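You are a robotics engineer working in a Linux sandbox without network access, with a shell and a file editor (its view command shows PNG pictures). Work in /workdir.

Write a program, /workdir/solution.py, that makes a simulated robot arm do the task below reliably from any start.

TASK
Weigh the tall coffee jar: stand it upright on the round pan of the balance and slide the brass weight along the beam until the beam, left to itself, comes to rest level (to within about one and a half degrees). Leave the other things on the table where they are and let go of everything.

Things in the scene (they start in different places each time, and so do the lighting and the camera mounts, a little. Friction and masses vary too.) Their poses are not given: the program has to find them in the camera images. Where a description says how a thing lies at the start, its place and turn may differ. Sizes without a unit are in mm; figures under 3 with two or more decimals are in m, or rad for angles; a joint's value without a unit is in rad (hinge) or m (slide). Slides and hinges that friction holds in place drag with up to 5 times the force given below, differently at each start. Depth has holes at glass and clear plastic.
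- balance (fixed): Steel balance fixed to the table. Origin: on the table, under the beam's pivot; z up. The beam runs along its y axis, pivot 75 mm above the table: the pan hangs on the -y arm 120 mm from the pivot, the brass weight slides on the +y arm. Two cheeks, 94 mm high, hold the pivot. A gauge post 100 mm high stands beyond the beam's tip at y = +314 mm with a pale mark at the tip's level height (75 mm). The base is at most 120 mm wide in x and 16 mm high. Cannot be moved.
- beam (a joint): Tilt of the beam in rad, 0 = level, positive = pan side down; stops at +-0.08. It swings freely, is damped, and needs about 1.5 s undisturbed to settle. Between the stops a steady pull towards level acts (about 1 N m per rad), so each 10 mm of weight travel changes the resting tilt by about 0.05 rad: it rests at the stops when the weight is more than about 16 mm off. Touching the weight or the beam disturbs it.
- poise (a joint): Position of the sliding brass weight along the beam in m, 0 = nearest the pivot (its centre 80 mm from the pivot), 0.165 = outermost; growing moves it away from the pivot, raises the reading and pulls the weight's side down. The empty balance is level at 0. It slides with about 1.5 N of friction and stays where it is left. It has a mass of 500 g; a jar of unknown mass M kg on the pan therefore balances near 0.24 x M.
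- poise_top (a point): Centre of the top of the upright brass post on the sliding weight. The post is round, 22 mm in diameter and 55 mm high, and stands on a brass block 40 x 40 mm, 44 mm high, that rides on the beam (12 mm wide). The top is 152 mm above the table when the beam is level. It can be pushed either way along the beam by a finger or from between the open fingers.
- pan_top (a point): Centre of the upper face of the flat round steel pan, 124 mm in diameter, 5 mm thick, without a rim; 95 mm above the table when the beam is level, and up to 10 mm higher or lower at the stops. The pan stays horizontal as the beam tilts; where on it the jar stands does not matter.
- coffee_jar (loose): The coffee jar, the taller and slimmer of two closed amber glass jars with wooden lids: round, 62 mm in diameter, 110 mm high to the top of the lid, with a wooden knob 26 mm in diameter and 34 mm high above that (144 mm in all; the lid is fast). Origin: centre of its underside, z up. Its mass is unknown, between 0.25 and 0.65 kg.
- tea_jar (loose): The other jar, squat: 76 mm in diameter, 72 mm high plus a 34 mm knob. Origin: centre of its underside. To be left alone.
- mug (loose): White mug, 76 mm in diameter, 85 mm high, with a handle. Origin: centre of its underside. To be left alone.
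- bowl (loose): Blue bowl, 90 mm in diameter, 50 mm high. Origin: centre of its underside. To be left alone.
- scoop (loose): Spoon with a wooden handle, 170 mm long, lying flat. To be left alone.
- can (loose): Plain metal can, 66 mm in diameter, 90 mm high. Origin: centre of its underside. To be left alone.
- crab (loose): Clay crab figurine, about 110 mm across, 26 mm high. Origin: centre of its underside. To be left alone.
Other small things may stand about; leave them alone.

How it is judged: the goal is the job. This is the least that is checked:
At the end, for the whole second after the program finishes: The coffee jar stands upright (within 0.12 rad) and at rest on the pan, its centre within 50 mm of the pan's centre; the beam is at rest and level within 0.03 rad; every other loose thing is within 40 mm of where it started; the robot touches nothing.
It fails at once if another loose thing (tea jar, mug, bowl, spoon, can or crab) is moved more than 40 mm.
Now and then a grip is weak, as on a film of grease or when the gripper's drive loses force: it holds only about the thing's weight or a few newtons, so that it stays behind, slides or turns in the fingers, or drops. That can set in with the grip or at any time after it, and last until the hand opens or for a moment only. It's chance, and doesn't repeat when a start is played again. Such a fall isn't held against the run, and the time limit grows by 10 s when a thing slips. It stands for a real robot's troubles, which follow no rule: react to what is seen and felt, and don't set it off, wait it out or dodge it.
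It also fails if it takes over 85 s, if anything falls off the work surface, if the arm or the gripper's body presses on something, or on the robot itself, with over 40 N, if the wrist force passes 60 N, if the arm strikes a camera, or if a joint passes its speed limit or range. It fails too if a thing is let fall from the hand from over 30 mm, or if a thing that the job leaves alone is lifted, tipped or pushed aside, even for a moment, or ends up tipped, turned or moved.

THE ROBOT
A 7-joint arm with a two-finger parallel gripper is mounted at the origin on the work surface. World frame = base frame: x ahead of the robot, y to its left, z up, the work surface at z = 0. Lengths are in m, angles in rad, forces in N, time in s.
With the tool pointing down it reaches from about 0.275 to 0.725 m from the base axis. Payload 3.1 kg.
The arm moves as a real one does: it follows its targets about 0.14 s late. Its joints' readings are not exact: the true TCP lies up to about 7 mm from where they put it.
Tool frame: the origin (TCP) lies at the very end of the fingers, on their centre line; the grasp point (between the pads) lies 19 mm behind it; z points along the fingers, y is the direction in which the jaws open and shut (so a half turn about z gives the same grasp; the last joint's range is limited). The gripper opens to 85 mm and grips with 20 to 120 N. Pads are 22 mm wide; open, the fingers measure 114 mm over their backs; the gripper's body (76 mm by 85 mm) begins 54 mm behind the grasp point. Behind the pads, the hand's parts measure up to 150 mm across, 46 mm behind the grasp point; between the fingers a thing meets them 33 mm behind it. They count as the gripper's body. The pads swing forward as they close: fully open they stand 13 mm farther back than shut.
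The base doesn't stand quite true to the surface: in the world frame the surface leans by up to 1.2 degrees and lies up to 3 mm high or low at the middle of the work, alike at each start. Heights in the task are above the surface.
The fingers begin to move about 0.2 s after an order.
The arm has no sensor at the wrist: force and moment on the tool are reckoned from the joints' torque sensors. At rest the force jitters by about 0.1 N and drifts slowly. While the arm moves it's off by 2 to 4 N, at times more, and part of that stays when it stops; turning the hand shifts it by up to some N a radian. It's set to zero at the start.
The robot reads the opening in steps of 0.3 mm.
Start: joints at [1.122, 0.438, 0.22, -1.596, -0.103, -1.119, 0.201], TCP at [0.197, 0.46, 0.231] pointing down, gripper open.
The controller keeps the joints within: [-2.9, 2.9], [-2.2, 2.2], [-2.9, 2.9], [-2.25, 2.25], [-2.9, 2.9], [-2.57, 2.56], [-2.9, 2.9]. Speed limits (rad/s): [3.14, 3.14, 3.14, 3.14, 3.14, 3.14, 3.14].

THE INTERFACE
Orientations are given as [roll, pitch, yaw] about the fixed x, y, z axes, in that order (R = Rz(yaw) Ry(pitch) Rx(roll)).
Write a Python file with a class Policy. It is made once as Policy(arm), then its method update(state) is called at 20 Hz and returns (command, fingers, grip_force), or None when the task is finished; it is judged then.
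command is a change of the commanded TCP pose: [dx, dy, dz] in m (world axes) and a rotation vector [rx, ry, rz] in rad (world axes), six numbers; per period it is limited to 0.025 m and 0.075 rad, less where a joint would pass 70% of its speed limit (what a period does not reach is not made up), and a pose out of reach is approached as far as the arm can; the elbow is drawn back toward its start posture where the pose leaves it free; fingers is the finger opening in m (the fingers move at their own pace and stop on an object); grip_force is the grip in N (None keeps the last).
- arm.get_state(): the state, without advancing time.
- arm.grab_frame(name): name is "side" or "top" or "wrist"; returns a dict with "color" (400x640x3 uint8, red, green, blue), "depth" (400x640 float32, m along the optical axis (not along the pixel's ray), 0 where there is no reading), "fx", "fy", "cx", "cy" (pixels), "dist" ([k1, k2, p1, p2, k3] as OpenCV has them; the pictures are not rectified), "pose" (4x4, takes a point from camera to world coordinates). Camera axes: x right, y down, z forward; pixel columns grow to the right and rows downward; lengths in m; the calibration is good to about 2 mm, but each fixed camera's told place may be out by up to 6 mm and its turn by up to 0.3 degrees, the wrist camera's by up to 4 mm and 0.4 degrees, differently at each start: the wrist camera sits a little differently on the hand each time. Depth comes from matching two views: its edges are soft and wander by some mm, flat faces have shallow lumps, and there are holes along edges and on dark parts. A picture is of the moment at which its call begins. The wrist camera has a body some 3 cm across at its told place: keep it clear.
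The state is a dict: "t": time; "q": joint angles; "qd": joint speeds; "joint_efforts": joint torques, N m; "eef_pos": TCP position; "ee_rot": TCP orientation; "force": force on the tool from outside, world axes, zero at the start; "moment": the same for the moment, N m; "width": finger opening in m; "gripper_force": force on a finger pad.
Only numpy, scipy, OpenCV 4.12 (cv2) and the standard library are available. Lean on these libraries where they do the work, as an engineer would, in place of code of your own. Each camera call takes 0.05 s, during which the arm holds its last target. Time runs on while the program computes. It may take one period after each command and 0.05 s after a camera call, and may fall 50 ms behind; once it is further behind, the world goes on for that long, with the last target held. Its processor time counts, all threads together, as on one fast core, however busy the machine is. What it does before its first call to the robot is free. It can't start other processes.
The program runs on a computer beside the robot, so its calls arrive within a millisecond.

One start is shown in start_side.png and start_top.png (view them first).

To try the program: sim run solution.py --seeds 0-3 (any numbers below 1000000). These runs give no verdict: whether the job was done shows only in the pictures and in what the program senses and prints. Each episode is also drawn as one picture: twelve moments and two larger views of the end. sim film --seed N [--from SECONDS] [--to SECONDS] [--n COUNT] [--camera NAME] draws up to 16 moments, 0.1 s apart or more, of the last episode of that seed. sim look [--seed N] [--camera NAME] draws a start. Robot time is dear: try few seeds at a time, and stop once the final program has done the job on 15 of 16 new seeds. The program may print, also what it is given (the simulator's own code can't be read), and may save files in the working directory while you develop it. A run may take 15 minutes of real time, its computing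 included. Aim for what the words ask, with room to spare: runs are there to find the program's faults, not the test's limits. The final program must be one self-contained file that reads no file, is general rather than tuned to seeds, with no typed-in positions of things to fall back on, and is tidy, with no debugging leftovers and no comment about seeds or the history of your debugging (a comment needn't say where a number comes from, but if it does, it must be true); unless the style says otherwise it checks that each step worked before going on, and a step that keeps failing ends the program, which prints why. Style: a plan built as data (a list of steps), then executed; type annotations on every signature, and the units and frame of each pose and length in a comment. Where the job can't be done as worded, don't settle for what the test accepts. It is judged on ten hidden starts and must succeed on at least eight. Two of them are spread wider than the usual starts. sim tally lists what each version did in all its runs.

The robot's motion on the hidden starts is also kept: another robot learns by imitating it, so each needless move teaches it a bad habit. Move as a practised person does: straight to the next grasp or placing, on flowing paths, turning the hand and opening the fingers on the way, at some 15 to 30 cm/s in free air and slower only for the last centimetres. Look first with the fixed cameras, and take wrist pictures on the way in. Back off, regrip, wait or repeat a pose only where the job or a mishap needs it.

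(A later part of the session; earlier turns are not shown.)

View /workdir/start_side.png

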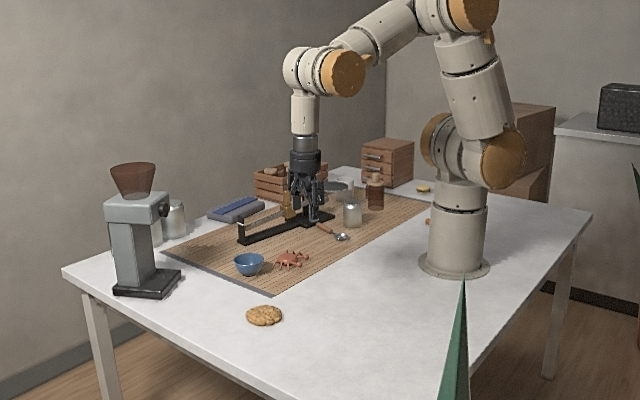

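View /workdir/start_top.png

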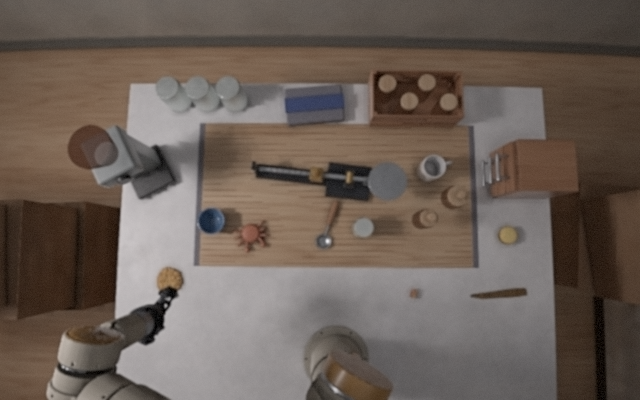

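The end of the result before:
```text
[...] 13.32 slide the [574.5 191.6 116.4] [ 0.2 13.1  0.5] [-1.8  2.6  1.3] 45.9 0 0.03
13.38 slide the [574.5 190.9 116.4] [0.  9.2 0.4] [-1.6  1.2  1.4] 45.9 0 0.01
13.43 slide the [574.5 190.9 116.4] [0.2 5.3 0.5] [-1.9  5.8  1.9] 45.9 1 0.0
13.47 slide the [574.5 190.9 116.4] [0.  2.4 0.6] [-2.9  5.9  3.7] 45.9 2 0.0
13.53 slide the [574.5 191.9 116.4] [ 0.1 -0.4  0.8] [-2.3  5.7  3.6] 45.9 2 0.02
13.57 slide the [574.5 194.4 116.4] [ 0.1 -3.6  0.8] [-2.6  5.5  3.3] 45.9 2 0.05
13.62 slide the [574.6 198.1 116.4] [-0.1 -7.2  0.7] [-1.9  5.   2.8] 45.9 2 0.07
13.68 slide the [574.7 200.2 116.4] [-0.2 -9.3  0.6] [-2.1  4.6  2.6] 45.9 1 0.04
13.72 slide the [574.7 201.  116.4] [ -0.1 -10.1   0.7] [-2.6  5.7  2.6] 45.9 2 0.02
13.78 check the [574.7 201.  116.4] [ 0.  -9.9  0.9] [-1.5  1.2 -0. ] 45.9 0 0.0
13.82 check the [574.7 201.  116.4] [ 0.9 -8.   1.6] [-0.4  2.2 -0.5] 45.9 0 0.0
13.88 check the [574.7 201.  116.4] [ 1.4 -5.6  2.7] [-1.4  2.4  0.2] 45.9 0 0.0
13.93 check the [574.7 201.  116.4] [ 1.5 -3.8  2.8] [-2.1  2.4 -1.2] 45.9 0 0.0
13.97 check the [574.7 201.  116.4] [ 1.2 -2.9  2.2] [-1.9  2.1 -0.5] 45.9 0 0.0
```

```bash
cd /workdir; cat > drop.py <<'E'
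def _hook(s,st,r):
    if _tag[0]=='carry the jar' and not hasattr(s,'t0'): s.t0=st['t']
    if hasattr(s,'t0') and DROP<st['t']-s.t0<DROP+.4: return r[0],.029,r[2]
    return r
Policy.hook=_hook
E
{ cat solution.py wrap.py; echo DROP=0.75; cat drop.py; } > devdrop.py; sim run devdrop.py --seeds 4-7
```

```text
seed 4: ran (9.11 s, 0.11 s of it while the program computed)
  peaks (forces smoothed over 0.04 s; joint_speed as a share of its limit): {'wrist_N': 5.25, 'joint_speed': 0.19}
  printed:
    numpy/_core/fromnumeric.py:3860: RuntimeWarning: Mean of empty slice.
      return _methods._mean(a, axis=axis, dtype=dtype,
    numpy/_core/_methods.py:144: RuntimeWarning: invalid value encountered in scalar divide
      ret = ret.dtype.type(ret / rcount)
        0.0-  0.0 survey tilt -0.0568 poise 0.1060 goal None
        0.0-  4.6 reach the jar tilt -0.0568 poise 0.1060 goal None
        4.6-  5.0 grip the jar tilt -0.0568 poise 0.1060 goal None
        5.0-  6.2 carry the jar tilt -0.0568 poise 0.1060 goal None
        6.2-  6.6 set the jar down tilt -0.0568 poise 0.1060 goal None
    set the jar down: the jar slipped out of the fingers; going on from 'reach the jar'.
        6.9-  6.9 reach the jar tilt -0.0568 poise 0.1060 goal None
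    reach the jar: the jar cannot be grasped where it is; going on from 'reach the jar'.
        7.2-  7.2 reach the jar tilt -0.0568 poise 0.1060 goal None
    reach the jar: the jar cannot be grasped where it is; going on from 'reach the jar'.
        7.5-  7.5 reach the jar tilt -0.0568 poise 0.1060 goal None
    reach the jar: the jar cannot be grasped where it is; going on from 'reach the jar'.
        7.8-  7.8 reach the jar tilt -0.0568 poise 0.1060 goal None
    Giving up at 'reach the jar': the jar cannot be grasped where it is.
    felt 3.2987067525138394 nan 15
    log 1799221108.801
seed 5: ran (28.25 s, 0.35 s of it while the program computed)
  peaks (forces smoothed over 0.04 s; joint_speed as a share of its limit): {'wrist_N': 5.01, 'joint_speed': 0.32}
  printed:
    numpy/_core/fromnumeric.py:3860: RuntimeWarning: Mean of empty slice.
      return _methods._mean(a, axis=axis, dtype=dtype,
    numpy/_core/_methods.py:144: RuntimeWarning: invalid value encountered in scalar divide
      ret = ret.dtype.type(ret / rcount)
        0.0-  0.0 survey tilt -0.0598 poise 0.1026 goal None
        0.0-  4.4 reach the jar tilt -0.0598 poise 0.1026 goal None
        4.4-  4.9 grip the jar tilt -0.0598 poise 0.1026 goal None
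        4.9-  6.3 carry the jar tilt -0.0598 poise 0.1026 goal None
        6.3-  6.5 set the jar down tilt -0.0598 poise 0.1026 goal None
    set the jar down: the jar slipped out of the fingers; going on from 'reach the jar'.
    reach the jar: the jar is nowhere to be seen; going on from 'reach the jar'.
    reach the jar: the jar is nowhere to be seen; going on from 'reach the jar'.
    reach the jar: the jar is nowhere to be seen; going on from 'reach the jar'.
    Giving up at 'reach the jar': the jar is nowhere to be seen.
    felt 2.320499484555688 nan 20
    log 1799221108.851
seed 6: ran (20.62 s, 0.12 s of it while the program computed)
  peaks (forces smoothed over 0.04 s; joint_speed as a share of its limit): {'wrist_N': 8.19, 'joint_speed': 0.27}
  printed:
        0.0-  0.0 survey tilt -0.0580 poise 0.1235 goal None
        0.0-  4.5 reach the jar tilt -0.0580 poise 0.1235 goal None
        4.5-  4.9 grip the jar tilt -0.0580 poise 0.1235 goal None
        4.9-  5.9 carry the jar tilt -0.0580 poise 0.1235 goal None
        5.9-  6.5 set the jar down tilt -0.0580 poise 0.1235 goal None
    set the jar down: the jar slipped out of the fingers; going on from 'reach the jar'.
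        6.7-  7.7 reach the jar tilt -0.0580 poise 0.1235 goal None
        7.7-  8.1 grip the jar tilt -0.0580 poise 0.1235 goal None
        8.1-  8.5 carry the jar tilt -0.0580 poise 0.1235 goal None
        8.5- 10.0 set the jar down tilt -0.0580 poise 0.1235 goal None
       10.0- 12.4 reach the post tilt +0.0804 poise 0.1184 goal None
       12.4- 13.6 slide the weight tilt +0.0804 poise 0.1184 goal 0.14476959233486605
       13.6- 14.4 check the level tilt +0.0803 poise 0.1453 goal 0.14476959233486605
    check the level: the beam rests at +0.080 rad; going on from 'slide the weight'.
       14.4- 15.5 slide the weight tilt +0.0803 poise 0.1453 goal 0.17174260541159908
       15.5- 16.4 check the level tilt +0.0562 poise 0.1709 goal 0.17174260541159908
    check the level: the beam rests at +0.056 rad; going on from 'slide the weight'.
       16.4- 17.4 slide the weight tilt +0.0562 poise 0.1709 goal 0.18238670109239022
       17.4- 18.3 check the level tilt +0.0012 poise 0.1804 goal 0.18238670109239022
       18.3- 19.3 withdraw tilt +0.0035 poise 0.1814 goal 0.18238670109239022
    The beam rests at +0.004 rad; the jar weighs about 0.43 kg.
    log 1799221108.932
seed 7: ran (11.47 s, 0.07 s of it while the program computed)
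  peaks (forces smoothed over 0.04 s; joint_speed as a share of its limit): {'wrist_N': 20.07, 'joint_speed': 0.29}
  printed:
        0.0-  0.0 survey tilt -0.0655 poise 0.1137 goal None
        0.0-  3.9 reach the jar tilt -0.0655 poise 0.1137 goal None
        3.9-  4.3 grip the jar tilt -0.0655 poise 0.1137 goal None
        4.3-  5.8 carry the jar tilt -0.0655 poise 0.1137 goal None
    carry the jar: the jar slipped out of the fingers; going on from 'reach the jar'.
        7.5-  7.5 reach the jar tilt -0.0655 poise 0.1137 goal None
    reach the jar: the jar cannot be grasped where it is; going on from 'reach the jar'.
        7.8-  7.8 reach the jar tilt -0.0655 poise 0.1137 goal None
    reach the jar: the jar cannot be grasped where it is; going on from 'reach the jar'.
        9.4-  9.4 reach the jar tilt -0.0655 poise 0.1137 goal None
    reach the jar: the jar cannot be grasped where it is; going on from 'reach the jar'.
       10.1- 10.1 reach the jar tilt -0.0655 poise 0.1137 goal None
    Giving up at 'reach the jar': the jar cannot be grasped where it is.
    log 1799221108.997
seed 4 drawn, picture: /workdir/pics/film_26_4.png
seed 5 drawn, picture: /workdir/pics/film_26_5.png
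seed 6 drawn, picture: /workdir/pics/film_26_6.png
seed 7 drawn, picture: /workdir/pics/film_26_7.png
4 run
```

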